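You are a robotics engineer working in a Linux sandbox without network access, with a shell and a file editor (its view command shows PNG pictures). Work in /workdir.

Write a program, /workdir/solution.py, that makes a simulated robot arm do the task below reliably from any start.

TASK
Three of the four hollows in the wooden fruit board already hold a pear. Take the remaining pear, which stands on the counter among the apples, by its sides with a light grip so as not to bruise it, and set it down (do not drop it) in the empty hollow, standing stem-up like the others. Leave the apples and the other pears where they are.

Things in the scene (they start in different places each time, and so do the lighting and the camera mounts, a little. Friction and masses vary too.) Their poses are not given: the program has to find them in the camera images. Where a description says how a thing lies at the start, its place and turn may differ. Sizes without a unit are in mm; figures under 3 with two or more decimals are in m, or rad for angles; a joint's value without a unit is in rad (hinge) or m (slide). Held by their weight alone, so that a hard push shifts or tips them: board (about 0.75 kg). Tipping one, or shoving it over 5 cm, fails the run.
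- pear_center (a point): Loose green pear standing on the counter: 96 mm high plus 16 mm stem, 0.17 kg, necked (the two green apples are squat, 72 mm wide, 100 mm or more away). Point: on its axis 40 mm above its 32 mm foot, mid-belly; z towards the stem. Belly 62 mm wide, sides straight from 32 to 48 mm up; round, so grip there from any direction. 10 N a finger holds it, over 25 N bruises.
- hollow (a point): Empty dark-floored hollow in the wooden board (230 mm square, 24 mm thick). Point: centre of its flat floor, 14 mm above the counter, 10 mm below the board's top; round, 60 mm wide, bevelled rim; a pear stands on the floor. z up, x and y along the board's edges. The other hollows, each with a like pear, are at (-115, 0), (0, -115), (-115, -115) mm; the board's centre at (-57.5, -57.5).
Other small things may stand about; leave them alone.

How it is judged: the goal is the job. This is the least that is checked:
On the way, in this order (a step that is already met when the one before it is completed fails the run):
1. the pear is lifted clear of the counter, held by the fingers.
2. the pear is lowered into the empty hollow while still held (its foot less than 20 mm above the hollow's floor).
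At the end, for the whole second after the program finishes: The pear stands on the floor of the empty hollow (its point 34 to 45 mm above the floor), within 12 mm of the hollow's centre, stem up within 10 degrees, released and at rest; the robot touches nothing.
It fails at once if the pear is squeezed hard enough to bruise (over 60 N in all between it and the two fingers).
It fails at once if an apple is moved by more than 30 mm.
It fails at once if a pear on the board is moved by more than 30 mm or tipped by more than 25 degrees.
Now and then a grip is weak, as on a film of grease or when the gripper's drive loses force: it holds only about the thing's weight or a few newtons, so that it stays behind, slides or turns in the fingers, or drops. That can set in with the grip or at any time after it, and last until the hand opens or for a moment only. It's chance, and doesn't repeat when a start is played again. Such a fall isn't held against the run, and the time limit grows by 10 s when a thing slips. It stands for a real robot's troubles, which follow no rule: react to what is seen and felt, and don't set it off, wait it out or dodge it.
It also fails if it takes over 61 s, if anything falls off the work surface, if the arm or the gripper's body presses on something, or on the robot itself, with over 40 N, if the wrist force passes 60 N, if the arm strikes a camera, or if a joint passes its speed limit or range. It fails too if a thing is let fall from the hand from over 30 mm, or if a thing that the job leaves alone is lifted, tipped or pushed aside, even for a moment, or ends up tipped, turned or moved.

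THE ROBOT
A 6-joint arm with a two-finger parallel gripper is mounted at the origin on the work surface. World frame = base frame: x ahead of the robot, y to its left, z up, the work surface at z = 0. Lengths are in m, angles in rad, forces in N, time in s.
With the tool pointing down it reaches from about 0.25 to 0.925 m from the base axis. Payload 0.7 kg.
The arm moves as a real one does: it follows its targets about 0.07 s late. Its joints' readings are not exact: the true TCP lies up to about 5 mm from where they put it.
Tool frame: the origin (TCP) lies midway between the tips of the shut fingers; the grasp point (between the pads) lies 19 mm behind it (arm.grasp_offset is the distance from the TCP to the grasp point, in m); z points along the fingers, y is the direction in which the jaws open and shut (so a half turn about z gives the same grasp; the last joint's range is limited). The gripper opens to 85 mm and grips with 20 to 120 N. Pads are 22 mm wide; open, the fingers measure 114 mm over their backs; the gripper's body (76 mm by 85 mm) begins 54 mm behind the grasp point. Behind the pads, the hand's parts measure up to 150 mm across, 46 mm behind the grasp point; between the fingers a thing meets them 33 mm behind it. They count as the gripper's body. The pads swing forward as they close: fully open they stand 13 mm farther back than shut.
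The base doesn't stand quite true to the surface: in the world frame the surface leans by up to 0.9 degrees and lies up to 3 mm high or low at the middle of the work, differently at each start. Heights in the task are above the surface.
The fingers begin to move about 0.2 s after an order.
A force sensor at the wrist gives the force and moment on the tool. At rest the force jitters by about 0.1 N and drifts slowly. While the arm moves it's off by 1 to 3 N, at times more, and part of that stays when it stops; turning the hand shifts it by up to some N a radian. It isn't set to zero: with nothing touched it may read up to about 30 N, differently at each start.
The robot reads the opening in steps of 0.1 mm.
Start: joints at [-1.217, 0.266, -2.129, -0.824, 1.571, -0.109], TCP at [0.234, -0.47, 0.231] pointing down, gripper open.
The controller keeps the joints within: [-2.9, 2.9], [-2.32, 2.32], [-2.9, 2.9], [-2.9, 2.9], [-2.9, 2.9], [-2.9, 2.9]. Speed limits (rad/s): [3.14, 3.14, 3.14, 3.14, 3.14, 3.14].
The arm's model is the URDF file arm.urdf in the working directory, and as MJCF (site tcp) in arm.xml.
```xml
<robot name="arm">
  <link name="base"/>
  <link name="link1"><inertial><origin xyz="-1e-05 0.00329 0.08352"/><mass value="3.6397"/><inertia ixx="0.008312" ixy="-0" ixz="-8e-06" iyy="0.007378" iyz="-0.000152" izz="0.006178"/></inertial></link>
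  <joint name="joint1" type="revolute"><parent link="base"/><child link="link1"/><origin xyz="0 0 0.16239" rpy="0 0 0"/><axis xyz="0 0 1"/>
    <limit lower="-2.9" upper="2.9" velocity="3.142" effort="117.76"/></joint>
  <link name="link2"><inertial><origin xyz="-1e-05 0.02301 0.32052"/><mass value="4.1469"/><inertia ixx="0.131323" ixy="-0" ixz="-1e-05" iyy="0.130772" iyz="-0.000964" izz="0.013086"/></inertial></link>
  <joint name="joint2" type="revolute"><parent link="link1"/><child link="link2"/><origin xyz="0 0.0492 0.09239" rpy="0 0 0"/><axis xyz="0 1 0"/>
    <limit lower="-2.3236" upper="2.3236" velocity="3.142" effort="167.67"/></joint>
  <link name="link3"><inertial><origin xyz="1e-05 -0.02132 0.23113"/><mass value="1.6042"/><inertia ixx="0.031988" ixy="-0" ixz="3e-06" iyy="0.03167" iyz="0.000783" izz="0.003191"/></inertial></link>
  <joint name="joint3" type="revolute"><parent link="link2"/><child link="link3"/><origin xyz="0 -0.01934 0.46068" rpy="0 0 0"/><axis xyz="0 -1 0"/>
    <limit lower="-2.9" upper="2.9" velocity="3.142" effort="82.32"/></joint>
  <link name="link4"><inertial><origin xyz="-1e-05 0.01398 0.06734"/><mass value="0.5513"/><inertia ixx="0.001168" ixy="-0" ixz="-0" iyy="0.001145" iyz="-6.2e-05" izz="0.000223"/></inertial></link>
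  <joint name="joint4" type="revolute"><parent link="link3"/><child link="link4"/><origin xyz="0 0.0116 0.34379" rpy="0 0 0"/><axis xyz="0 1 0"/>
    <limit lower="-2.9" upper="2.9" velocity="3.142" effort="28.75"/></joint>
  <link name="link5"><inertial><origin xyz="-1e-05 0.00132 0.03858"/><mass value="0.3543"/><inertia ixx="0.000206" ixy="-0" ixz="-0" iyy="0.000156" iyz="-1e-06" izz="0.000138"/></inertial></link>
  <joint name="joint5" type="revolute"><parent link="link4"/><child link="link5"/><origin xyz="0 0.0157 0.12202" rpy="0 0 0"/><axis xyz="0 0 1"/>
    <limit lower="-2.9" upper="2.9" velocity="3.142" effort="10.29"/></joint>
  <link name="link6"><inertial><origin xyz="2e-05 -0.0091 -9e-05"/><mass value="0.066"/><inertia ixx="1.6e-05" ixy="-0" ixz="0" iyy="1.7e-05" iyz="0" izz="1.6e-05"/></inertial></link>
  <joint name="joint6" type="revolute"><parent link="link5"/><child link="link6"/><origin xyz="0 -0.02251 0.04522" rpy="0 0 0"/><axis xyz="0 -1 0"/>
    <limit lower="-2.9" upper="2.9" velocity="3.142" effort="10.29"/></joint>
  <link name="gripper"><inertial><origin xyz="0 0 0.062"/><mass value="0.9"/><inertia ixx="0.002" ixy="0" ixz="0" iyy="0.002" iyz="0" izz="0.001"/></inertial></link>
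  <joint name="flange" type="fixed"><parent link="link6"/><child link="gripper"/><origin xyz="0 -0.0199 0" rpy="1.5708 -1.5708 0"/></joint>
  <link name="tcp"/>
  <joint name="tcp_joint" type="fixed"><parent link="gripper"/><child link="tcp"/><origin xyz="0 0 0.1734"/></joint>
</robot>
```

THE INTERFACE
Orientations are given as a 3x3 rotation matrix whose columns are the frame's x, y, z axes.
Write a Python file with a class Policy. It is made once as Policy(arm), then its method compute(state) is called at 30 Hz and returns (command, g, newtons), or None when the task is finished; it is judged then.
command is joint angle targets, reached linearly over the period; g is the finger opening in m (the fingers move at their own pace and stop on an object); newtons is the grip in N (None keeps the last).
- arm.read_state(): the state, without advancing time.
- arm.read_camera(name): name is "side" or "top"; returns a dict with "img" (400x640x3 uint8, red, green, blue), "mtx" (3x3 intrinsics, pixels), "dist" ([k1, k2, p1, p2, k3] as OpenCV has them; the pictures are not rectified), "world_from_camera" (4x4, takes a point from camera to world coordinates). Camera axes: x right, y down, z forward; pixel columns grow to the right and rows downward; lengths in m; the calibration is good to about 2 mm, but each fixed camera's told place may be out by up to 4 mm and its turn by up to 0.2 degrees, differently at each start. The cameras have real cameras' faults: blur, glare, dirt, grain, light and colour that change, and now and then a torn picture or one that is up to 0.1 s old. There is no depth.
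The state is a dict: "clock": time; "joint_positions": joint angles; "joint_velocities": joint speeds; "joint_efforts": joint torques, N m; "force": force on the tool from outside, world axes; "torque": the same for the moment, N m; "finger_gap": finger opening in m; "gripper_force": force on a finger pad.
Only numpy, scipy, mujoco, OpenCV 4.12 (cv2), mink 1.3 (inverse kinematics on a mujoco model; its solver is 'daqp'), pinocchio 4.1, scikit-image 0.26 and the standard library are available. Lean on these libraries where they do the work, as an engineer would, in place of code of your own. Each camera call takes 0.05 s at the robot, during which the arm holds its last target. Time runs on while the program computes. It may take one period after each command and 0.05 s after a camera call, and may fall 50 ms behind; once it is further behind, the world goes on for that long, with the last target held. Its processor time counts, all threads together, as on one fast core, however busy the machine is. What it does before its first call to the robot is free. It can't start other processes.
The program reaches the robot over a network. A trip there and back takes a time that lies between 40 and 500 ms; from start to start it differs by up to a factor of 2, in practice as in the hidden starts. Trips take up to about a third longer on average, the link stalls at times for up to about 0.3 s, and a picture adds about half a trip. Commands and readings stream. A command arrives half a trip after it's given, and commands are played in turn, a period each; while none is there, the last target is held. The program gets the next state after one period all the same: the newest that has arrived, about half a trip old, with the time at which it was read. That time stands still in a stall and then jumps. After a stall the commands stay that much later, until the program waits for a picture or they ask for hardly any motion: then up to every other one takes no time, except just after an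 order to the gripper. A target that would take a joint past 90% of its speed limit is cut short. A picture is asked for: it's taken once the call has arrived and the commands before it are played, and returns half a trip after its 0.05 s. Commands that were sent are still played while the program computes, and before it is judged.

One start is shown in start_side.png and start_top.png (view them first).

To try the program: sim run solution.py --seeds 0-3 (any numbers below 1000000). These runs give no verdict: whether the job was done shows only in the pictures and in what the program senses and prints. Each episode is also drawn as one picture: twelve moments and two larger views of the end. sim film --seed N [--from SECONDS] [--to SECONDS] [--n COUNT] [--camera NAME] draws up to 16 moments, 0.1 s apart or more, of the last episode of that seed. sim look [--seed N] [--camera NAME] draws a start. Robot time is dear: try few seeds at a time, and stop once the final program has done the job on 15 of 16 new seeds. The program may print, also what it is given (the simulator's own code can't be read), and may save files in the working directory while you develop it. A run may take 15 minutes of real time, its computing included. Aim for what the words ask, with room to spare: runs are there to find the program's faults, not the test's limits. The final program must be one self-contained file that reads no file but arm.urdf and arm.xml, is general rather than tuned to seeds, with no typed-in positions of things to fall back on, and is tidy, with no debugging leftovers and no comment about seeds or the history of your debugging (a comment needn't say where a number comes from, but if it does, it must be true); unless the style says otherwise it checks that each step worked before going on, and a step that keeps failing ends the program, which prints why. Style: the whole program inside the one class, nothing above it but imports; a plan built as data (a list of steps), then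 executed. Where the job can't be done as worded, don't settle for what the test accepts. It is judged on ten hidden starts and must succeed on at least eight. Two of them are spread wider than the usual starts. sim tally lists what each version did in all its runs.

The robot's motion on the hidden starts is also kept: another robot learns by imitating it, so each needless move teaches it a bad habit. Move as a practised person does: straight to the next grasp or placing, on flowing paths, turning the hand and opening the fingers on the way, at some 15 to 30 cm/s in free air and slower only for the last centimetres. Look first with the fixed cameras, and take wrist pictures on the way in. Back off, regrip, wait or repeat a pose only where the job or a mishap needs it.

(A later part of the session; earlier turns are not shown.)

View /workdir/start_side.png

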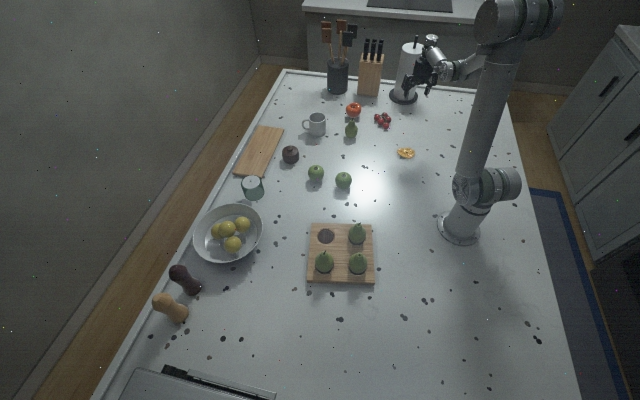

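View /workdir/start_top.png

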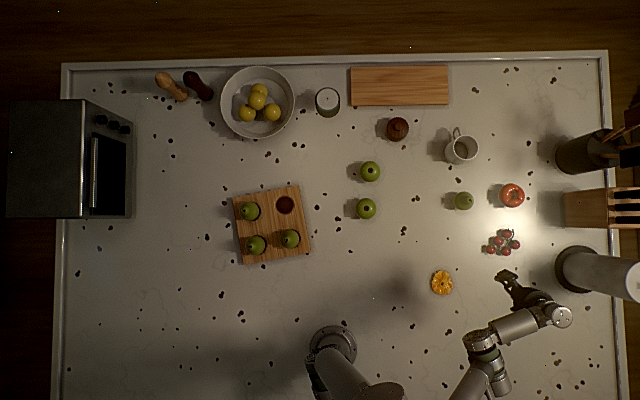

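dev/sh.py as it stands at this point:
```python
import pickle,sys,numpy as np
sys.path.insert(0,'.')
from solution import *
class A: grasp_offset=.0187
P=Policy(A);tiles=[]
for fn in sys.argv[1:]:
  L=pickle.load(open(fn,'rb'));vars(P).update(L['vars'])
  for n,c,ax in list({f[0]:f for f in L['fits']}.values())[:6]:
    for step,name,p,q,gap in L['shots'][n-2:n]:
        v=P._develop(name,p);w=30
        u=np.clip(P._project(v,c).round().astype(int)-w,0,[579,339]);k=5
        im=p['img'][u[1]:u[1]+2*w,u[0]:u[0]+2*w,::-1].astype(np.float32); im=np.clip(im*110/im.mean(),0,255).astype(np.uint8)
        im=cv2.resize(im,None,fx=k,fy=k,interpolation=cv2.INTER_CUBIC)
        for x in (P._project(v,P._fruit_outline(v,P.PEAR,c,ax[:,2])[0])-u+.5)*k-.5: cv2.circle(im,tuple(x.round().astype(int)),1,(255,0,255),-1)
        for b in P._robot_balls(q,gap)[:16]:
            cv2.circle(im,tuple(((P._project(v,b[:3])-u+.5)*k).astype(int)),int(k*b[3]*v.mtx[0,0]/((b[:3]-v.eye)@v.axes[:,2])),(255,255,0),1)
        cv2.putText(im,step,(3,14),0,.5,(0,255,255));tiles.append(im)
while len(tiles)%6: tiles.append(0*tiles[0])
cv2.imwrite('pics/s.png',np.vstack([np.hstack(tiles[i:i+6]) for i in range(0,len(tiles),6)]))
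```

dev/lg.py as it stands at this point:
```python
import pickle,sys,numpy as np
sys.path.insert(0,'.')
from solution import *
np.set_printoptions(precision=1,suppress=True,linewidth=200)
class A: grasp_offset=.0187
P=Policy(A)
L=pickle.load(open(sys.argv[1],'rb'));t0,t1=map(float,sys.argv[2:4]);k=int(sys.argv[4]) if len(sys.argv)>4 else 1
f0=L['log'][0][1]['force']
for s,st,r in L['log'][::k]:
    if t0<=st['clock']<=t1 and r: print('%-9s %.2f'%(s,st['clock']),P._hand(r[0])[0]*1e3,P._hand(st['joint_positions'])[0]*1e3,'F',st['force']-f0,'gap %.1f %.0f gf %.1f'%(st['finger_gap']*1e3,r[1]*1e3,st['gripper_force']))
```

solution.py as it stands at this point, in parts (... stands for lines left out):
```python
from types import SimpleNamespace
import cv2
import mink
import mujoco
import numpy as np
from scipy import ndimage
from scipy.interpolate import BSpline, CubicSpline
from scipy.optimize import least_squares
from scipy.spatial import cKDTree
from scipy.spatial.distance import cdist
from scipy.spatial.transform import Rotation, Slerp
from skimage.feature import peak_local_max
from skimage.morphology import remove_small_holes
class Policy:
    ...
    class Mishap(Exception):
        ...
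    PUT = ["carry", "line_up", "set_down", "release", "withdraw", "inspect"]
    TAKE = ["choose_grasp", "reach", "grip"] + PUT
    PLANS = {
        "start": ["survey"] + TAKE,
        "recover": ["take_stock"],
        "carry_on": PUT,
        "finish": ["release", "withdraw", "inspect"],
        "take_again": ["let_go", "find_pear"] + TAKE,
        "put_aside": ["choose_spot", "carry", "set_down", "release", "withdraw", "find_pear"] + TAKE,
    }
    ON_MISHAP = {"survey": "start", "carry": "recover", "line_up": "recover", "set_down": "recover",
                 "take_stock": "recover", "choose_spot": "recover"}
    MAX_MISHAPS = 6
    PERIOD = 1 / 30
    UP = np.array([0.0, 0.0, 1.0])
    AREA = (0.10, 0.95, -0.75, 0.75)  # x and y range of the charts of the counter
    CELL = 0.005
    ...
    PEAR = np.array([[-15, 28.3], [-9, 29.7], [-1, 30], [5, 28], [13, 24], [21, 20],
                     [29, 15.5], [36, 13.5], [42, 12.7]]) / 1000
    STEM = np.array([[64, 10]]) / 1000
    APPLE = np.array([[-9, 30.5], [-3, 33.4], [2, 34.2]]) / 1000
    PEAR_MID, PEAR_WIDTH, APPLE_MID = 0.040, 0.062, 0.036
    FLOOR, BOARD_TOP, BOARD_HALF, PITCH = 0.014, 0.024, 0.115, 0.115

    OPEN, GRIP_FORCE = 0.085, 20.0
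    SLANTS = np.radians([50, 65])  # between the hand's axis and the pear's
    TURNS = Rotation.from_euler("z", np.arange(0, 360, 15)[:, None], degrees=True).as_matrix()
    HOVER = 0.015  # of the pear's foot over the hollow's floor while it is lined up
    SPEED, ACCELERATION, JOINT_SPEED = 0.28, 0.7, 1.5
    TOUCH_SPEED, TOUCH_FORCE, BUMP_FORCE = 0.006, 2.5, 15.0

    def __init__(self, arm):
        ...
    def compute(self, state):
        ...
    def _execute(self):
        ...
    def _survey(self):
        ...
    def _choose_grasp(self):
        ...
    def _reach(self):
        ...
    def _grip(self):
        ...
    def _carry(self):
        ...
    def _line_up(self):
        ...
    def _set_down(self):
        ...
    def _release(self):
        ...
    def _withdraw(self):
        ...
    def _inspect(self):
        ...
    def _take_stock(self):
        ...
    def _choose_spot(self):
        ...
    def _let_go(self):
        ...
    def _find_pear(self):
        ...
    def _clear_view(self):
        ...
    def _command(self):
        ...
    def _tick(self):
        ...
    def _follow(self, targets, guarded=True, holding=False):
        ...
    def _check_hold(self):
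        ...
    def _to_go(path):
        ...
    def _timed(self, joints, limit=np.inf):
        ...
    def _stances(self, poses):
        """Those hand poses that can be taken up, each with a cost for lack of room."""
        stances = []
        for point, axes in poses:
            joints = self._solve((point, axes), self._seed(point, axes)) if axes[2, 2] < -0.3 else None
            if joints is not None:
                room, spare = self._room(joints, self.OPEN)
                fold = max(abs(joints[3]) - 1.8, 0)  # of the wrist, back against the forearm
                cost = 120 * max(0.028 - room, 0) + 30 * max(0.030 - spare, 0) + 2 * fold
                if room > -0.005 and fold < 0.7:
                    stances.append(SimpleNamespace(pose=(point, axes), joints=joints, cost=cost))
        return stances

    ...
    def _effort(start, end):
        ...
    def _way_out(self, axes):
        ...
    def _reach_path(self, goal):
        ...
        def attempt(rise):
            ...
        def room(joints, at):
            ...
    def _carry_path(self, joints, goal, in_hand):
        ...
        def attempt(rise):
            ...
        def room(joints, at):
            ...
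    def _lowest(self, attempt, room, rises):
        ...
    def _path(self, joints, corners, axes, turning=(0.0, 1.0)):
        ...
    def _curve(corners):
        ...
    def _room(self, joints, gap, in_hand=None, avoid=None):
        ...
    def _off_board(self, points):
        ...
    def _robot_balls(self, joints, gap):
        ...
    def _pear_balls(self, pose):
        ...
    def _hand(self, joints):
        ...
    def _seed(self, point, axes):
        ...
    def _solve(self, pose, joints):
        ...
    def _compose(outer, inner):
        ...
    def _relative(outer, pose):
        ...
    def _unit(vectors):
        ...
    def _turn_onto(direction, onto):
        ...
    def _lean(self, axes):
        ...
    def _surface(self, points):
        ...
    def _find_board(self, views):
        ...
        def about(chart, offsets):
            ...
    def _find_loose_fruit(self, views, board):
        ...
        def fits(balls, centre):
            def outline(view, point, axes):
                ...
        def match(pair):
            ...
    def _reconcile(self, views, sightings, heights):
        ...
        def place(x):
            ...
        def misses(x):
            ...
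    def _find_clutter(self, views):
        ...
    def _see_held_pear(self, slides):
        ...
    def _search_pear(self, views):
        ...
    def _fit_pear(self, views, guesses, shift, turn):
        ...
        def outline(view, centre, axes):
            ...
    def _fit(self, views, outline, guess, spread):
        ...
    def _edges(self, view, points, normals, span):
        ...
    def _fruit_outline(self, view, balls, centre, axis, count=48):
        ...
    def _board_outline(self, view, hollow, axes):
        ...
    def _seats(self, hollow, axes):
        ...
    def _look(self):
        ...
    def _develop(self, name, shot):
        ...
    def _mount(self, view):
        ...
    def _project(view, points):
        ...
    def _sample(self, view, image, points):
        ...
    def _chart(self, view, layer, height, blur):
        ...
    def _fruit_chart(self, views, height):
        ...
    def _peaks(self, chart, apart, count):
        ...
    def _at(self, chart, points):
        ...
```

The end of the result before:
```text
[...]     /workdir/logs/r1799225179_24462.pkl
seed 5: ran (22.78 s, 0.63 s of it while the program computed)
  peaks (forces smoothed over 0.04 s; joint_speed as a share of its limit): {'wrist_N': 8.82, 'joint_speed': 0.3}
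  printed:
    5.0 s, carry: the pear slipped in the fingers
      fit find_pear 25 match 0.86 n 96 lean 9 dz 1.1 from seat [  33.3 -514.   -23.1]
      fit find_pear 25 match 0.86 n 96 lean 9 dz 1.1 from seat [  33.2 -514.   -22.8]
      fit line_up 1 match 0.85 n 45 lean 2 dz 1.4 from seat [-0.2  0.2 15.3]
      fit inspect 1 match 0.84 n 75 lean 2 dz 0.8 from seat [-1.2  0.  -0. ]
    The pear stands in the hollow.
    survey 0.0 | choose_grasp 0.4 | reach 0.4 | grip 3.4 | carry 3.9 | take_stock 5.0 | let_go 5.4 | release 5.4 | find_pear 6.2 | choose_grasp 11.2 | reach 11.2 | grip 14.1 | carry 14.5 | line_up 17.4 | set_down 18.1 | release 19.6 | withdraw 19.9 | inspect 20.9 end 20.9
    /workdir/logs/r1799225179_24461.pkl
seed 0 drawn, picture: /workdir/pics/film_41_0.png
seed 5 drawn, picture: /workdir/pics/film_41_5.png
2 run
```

```bash
cd /workdir; python dev/sh.py logs/*17801.pkl logs/*17802.pkl; sim film --seed 4 --from 4.5 --to 23 --n 16 --camera side
```

View /workdir/pics/s.png

View /workdir/pics/film_39_7.png

```text
picture: /workdir/pics/part_0_4.png
```

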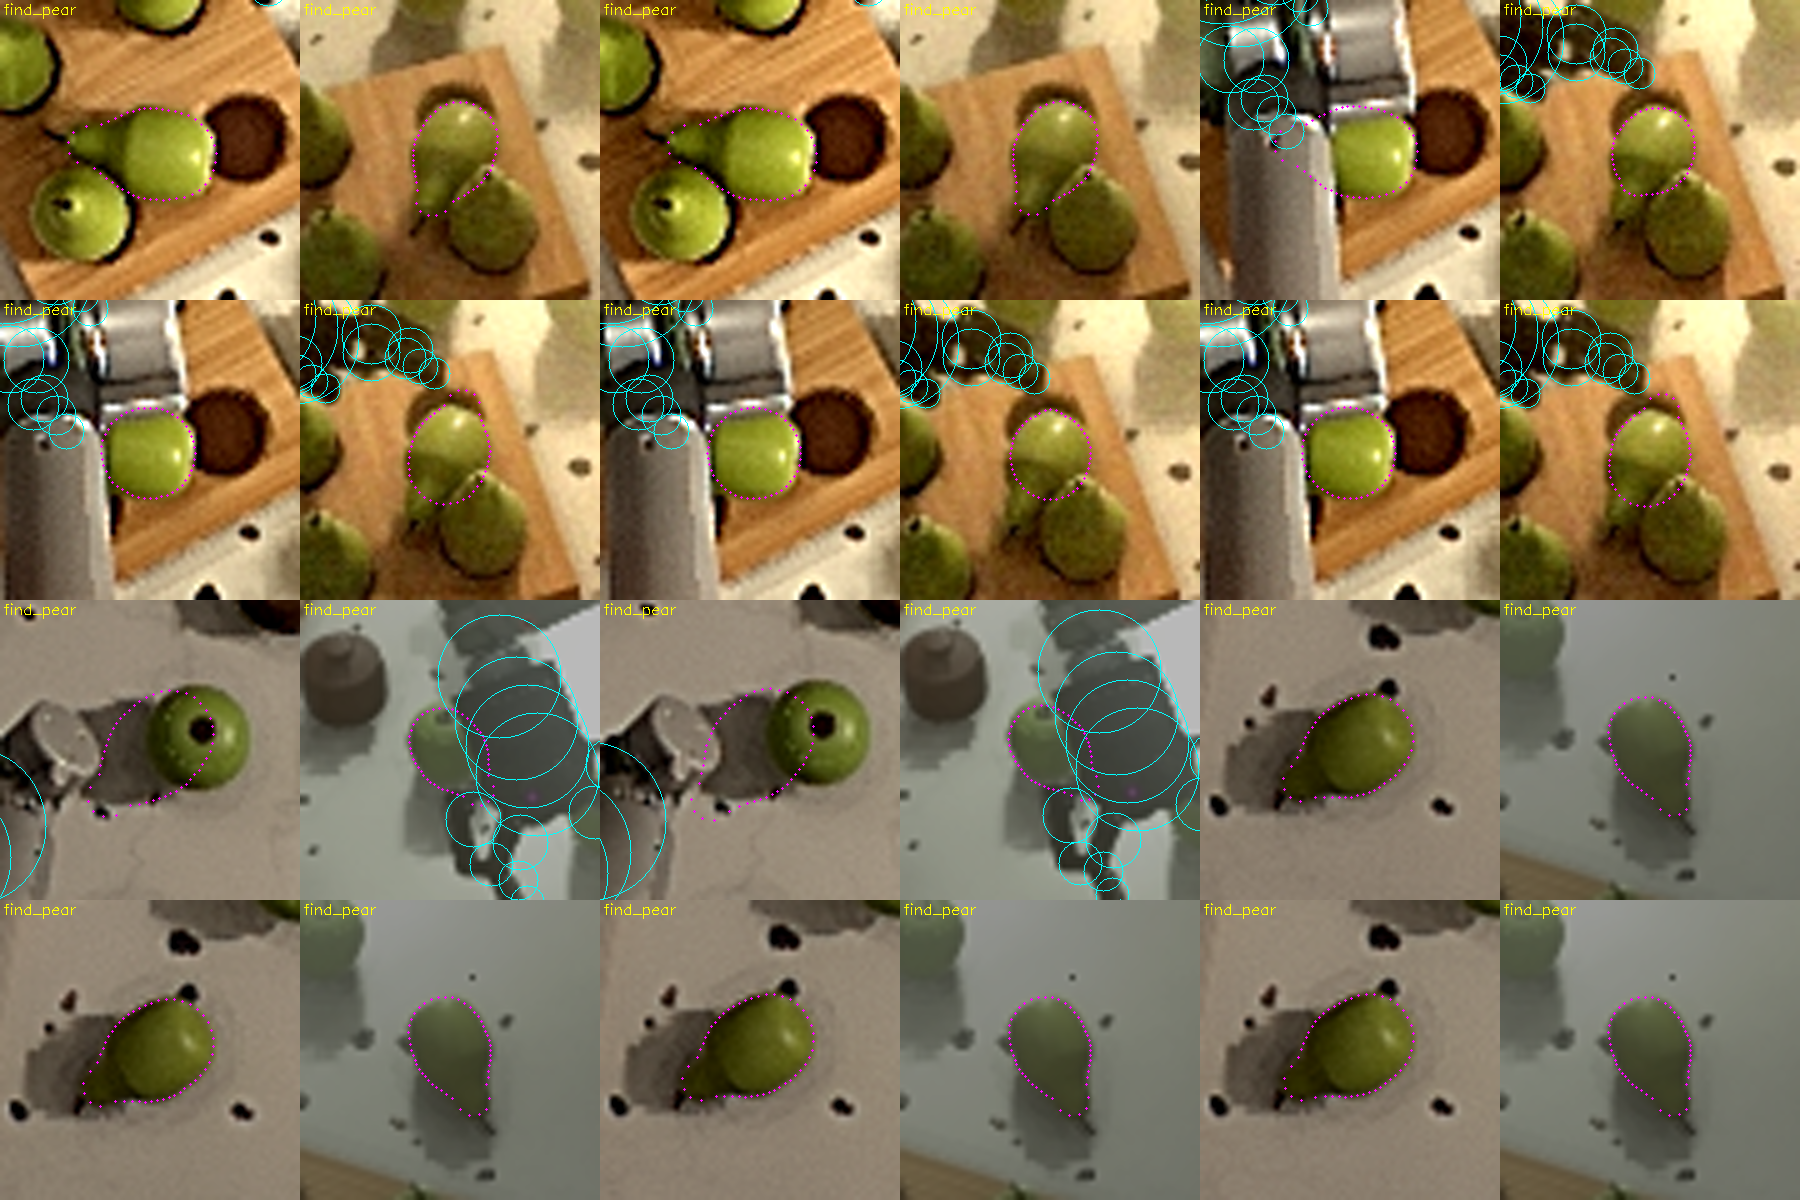

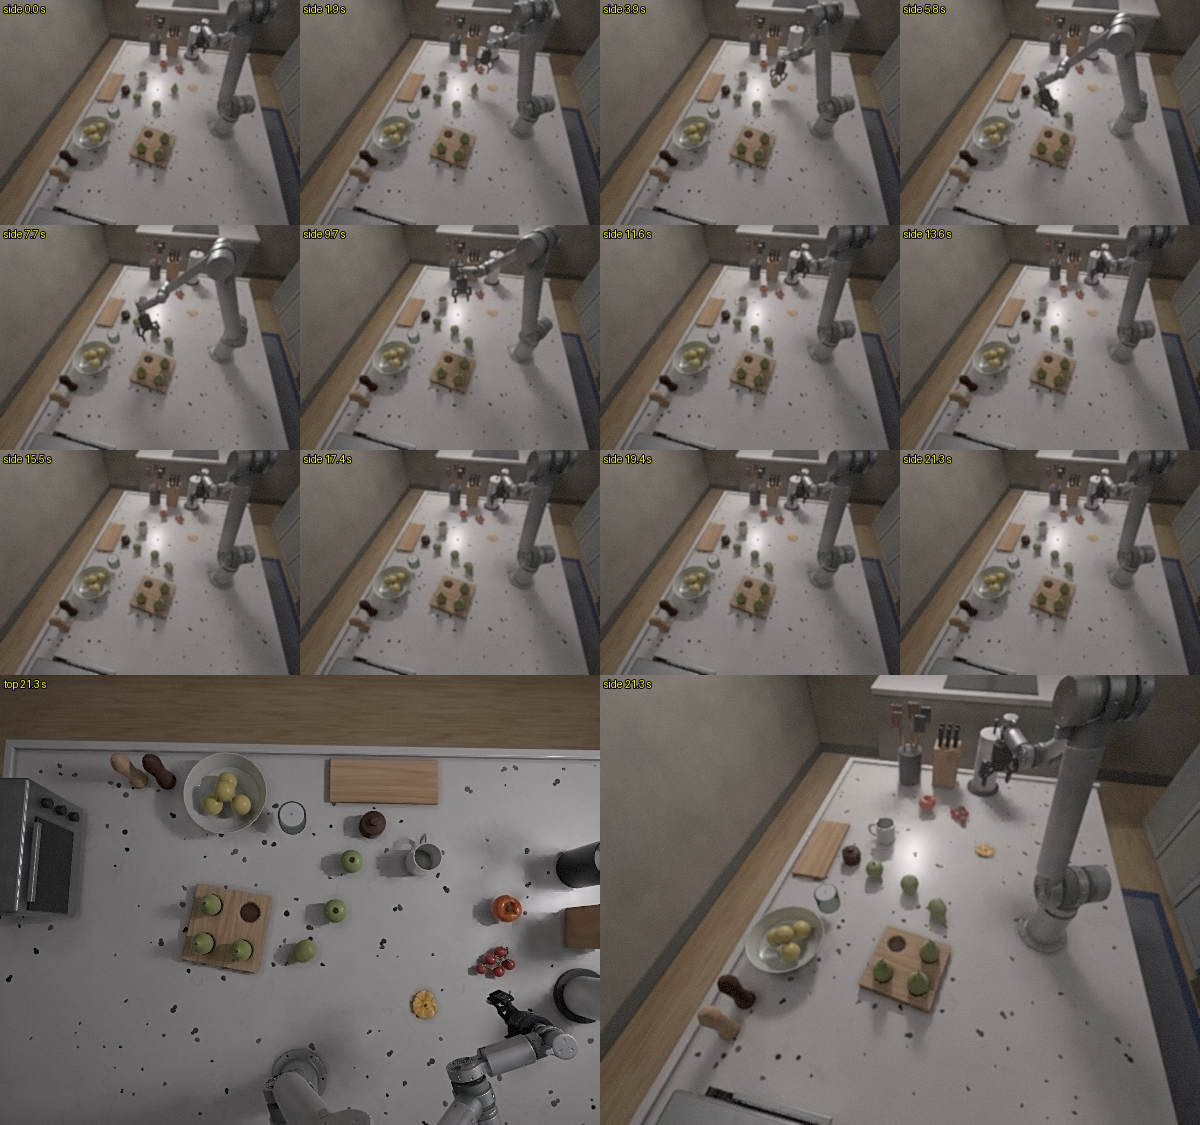

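```bash
cd /workdir; sim film --seed 4 --from 10.6 --to 12.6 --n 8 --camera top; python dev/lg.py logs/*17801.pkl 11.2 12.4 2
cat > dev/ly.py <<'E'
exec(open('dev/tp.py').read().split('tiles=[]')[0])
rng=np.random.default_rng(0);res=[]
for i,d in enumerate(D):
    a=A(d);P=Policy(a);P.state=d['st'];P.home=P.target=d['st']['joint_positions'];P._survey();p0=P.pear[0];k=0
    while k<4:
        c=p0+(P.seat-p0)*rng.uniform(0,.9)+rng.normal(0,.04,3);c[2]=P._surface(c)+.031
        ax=Rotation.from_euler('ZY',[rng.uniform(0,360),112],degrees=True).as_matrix();b=P._pear_balls((c,ax))
        if (cdist(b[:,:3],P.others[:,:3])-b[:,3:]-P.others[:,3]).min()<0 or (P._off_board(b[:,:3])-b[:,3]).min()<0 or (P.clutter.query(b[:,:3])[0]-b[:,3]).min()<0: continue
        k+=1;P.pear=c,ax;t=time.process_time()
        try: r=P._choose_grasp();res.append((1 if r is None else 2,min(P.reach_path.room,P.carry_path.room if r is None else 1)*1e3,np.degrees(np.arccos(-P.in_hand[1][2,2])),time.process_time()-t))
        except P.Mishap: res.append((0,0,0,time.process_time()-t));print(i,c*1e3,ax[:,2])
res=np.array(res);print(np.bincount(res[:,0].astype(int)),np.sort(res[res[:,0]>0,1]),np.unique(res[:,2].round(),return_counts=True),res[:,3].max())
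E
export OMP_NUM_THREADS=1; python dev/ly.py; sed -i 's/np.radians(\[50, 65\])/np.radians([50, 65, 80])/; s/if axes\[2, 2\] < -0.3 else/if axes[2, 2] < -0.1 else/' solution.py; python dev/ly.py
```

View /workdir/pics/part_1_4.png

```text
picture: /workdir/pics/part_1_4.png
reach     11.25 [599.9 106.6 148.5] [607.8  78.7 172.6] F [-0.1 -0.1  0.6] gap 85.0 85 gf 0.0
reach     11.31 [594.9 109.  131.6] [607.   86.2 171.4] F [-0.2  0.   1. ] gap 85.0 85 gf 0.0
reach     11.38 [590.2 108.1 115.1] [605.   95.6 166.3] F [-1.   1.4  1.1] gap 85.0 85 gf 0.0
reach     11.44 [586.4 106.4 101. ] [602.7 101.7 158.6] F [0.3 1.7 1.9] gap 85.0 85 gf 0.0
reach     11.52 [583.3 104.7  89.6] [598.3 107.6 141.7] F [-0.5  2.8 -1.8] gap 85.0 85 gf 0.0
reach     11.58 [580.9 103.2  80.6] [594.3 108.8 124.4] F [ 0.4  1.8 -1.3] gap 85.0 85 gf 0.0
reach     11.64 [578.9 102.   73.5] [590.6 107.5 110.9] F [ 0.5  0.6 -1.2] gap 85.0 85 gf 0.0
reach     11.71 [577.4 101.1  67.9] [586.7 106.5  98.6] F [ 0.1  0.9 -0.4] gap 85.0 85 gf 0.0
reach     11.78 [576.2 100.3  63.5] [583.8 105.3  87.9] F [ 0.2  0.2 -0.2] gap 85.0 85 gf 0.0
reach     11.84 [575.3  99.7  60.1] [582.1 104.3  81.4] F [-0.1  0.   0.1] gap 85.0 85 gf 0.0
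reach     11.92 [574.8  99.4  58.2] [580.3 103.   74.2] F [-0.2  0.3  0.7] gap 85.0 0 gf 0.0
reach     11.98 [574.6  99.3  57.5] [578.4 101.8  68.3] F [0.4 0.2 0.4] gap 85.0 0 gf 0.0
reach     12.05 [574.6  99.3  57.5] [577.3 101.   64.1] F [ 0.  -0.1 -0.5] gap 85.0 0 gf 0.0
reach     12.12 [574.6  99.3  57.5] [575.9 100.3  60.8] F [-0.8  0.5  1.2] gap 85.0 0 gf 0.0
reach     12.18 [574.6  99.3  57.5] [575.1  99.8  58.9] F [-0.9  0.6  1.5] gap 85.0 0 gf 0.0
withdraw  12.25 [574.6  99.3  57.6] [575.   99.6  58.4] F [ 0.4  0.7 -0. ] gap 83.6 85 gf 0.0
withdraw  12.31 [574.9  99.4  58.5] [575.1  99.5  58.2] F [0.2 0.3 0.2] gap 76.2 85 gf 0.0
withdraw  12.38 [575.7 100.   61.6] [575.1  99.4  58.1] F [0.7 0.5 0. ] gap 66.9 85 gf 0.8
0 [ 483.2 -103.9   31. ] [-0.8  0.4 -0.4]
1 [ 392.5 -211.    28.2] [-0.6  0.7 -0.4]
1 [415.3  56.3  31.1] [-0.5  0.8 -0.4]
3 [517.6  72.3  30.8] [-0.8  0.5 -0.4]
5 [553.3   3.7  31. ] [-0.9 -0.1 -0.4]
7 [ 410.5 -185.6   29.1] [-0.6  0.7 -0.4]
8 [518.6  80.7  30.6] [-0.8  0.4 -0.4]
11 [385.8  21.8  31. ] [-0.8 -0.5 -0.4]
11 [ 352.8 -234.8   31.6] [-0.7  0.6 -0.4]
12 [457.2 -56.6  30.4] [-0.9  0.2 -0.4]
14 [692.6  -0.   30.1] [-0.9 -0.1 -0.4]
16 [ 482.8 -221.9   29.7] [-0.8  0.4 -0.4]
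17 [402.3 -41.   30.4] [-0.9 -0.1 -0.4]
17 [ 453.3 -292.9   29.5] [-0.7  0.6 -0.4]
18 [ 453.1 -228.2   31.9] [-0.9 -0.3 -0.4]
20 [589.6 110.6  30.8] [-0.9 -0.2 -0.4]
20 [ 548.8 -219.4   31.7] [-0.9 -0.3 -0.4]
21 [524.3   3.4  30.8] [-0.9 -0.2 -0.4]
22 [502.7 -34.4  31.1] [-0.9 -0.2 -0.4]
23 [488.   -0.5  31. ] [-0.8  0.5 -0.4]
[20 76] [-1.1 -0.7 -0.2  0.1  0.1  0.2  0.3  0.5  0.5  0.7  2.5  4.1  4.2  4.6  4.6  6.2  6.5  7.6  8.6  8.9  9.2  9.3  9.3  9.3  9.3  9.4  9.4  9.4  9.4  9.4  9.4  9.5  9.5  9.5  9.5  9.7  9.8 10.  10.
 10.1 10.1 13.4 15.4 17.  17.  17.  17.  17.  17.  17.6 17.6 17.6 17.7 17.7 17.7 17.7 17.7 17.7 17.7 17.7 17.7 17.7 17.8 17.8 17.8 17.8 17.9 17.9 18.2 18.4 18.4 18.5 18.5 18.5 18.5 18.5] (array([ 0., 50., 65.]), array([20, 27, 49])) 1.5482009790000006
1 [ 392.5 -211.    28.2] [-0.6  0.7 -0.4]
1 [415.3  56.3  31.1] [-0.5  0.8 -0.4]
7 [ 410.5 -185.6   29.1] [-0.6  0.7 -0.4]
11 [ 352.8 -234.8   31.6] [-0.7  0.6 -0.4]
12 [457.2 -56.6  30.4] [-0.9  0.2 -0.4]
17 [402.3 -41.   30.4] [-0.9 -0.1 -0.4]
23 [488.   -0.5  31. ] [-0.8  0.5 -0.4]
[ 7 89] [-3.7 -1.1 -0.6 -0.2  0.5  0.7  0.8  0.8  1.   1.3  1.3  2.2  2.5  3.   4.1  6.2  6.3  6.5  8.6  8.7  8.7  8.7  8.8  8.8  8.9  8.9  8.9  8.9  9.   9.2  9.3  9.3  9.3  9.4  9.4  9.4  9.4  9.4  9.4
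  9.5  9.5  9.5  9.5  9.7  9.8 10.  10.  10.1 10.1 13.4 15.4 17.  17.  17.  17.  17.  17.  17.  17.2 17.3 17.3 17.4 17.6 17.6 17.6 17.7 17.7 17.7 17.7 17.7 17.7 17.7 17.7 17.7 17.7 17.8 17.8 17.8
 17.8 17.9 17.9 18.2 18.4 18.4 18.5 18.5 18.5 18.5 18.5] (array([ 0., 50., 65., 80.]), array([ 7, 26, 37, 26])) 1.7446717000000014
```

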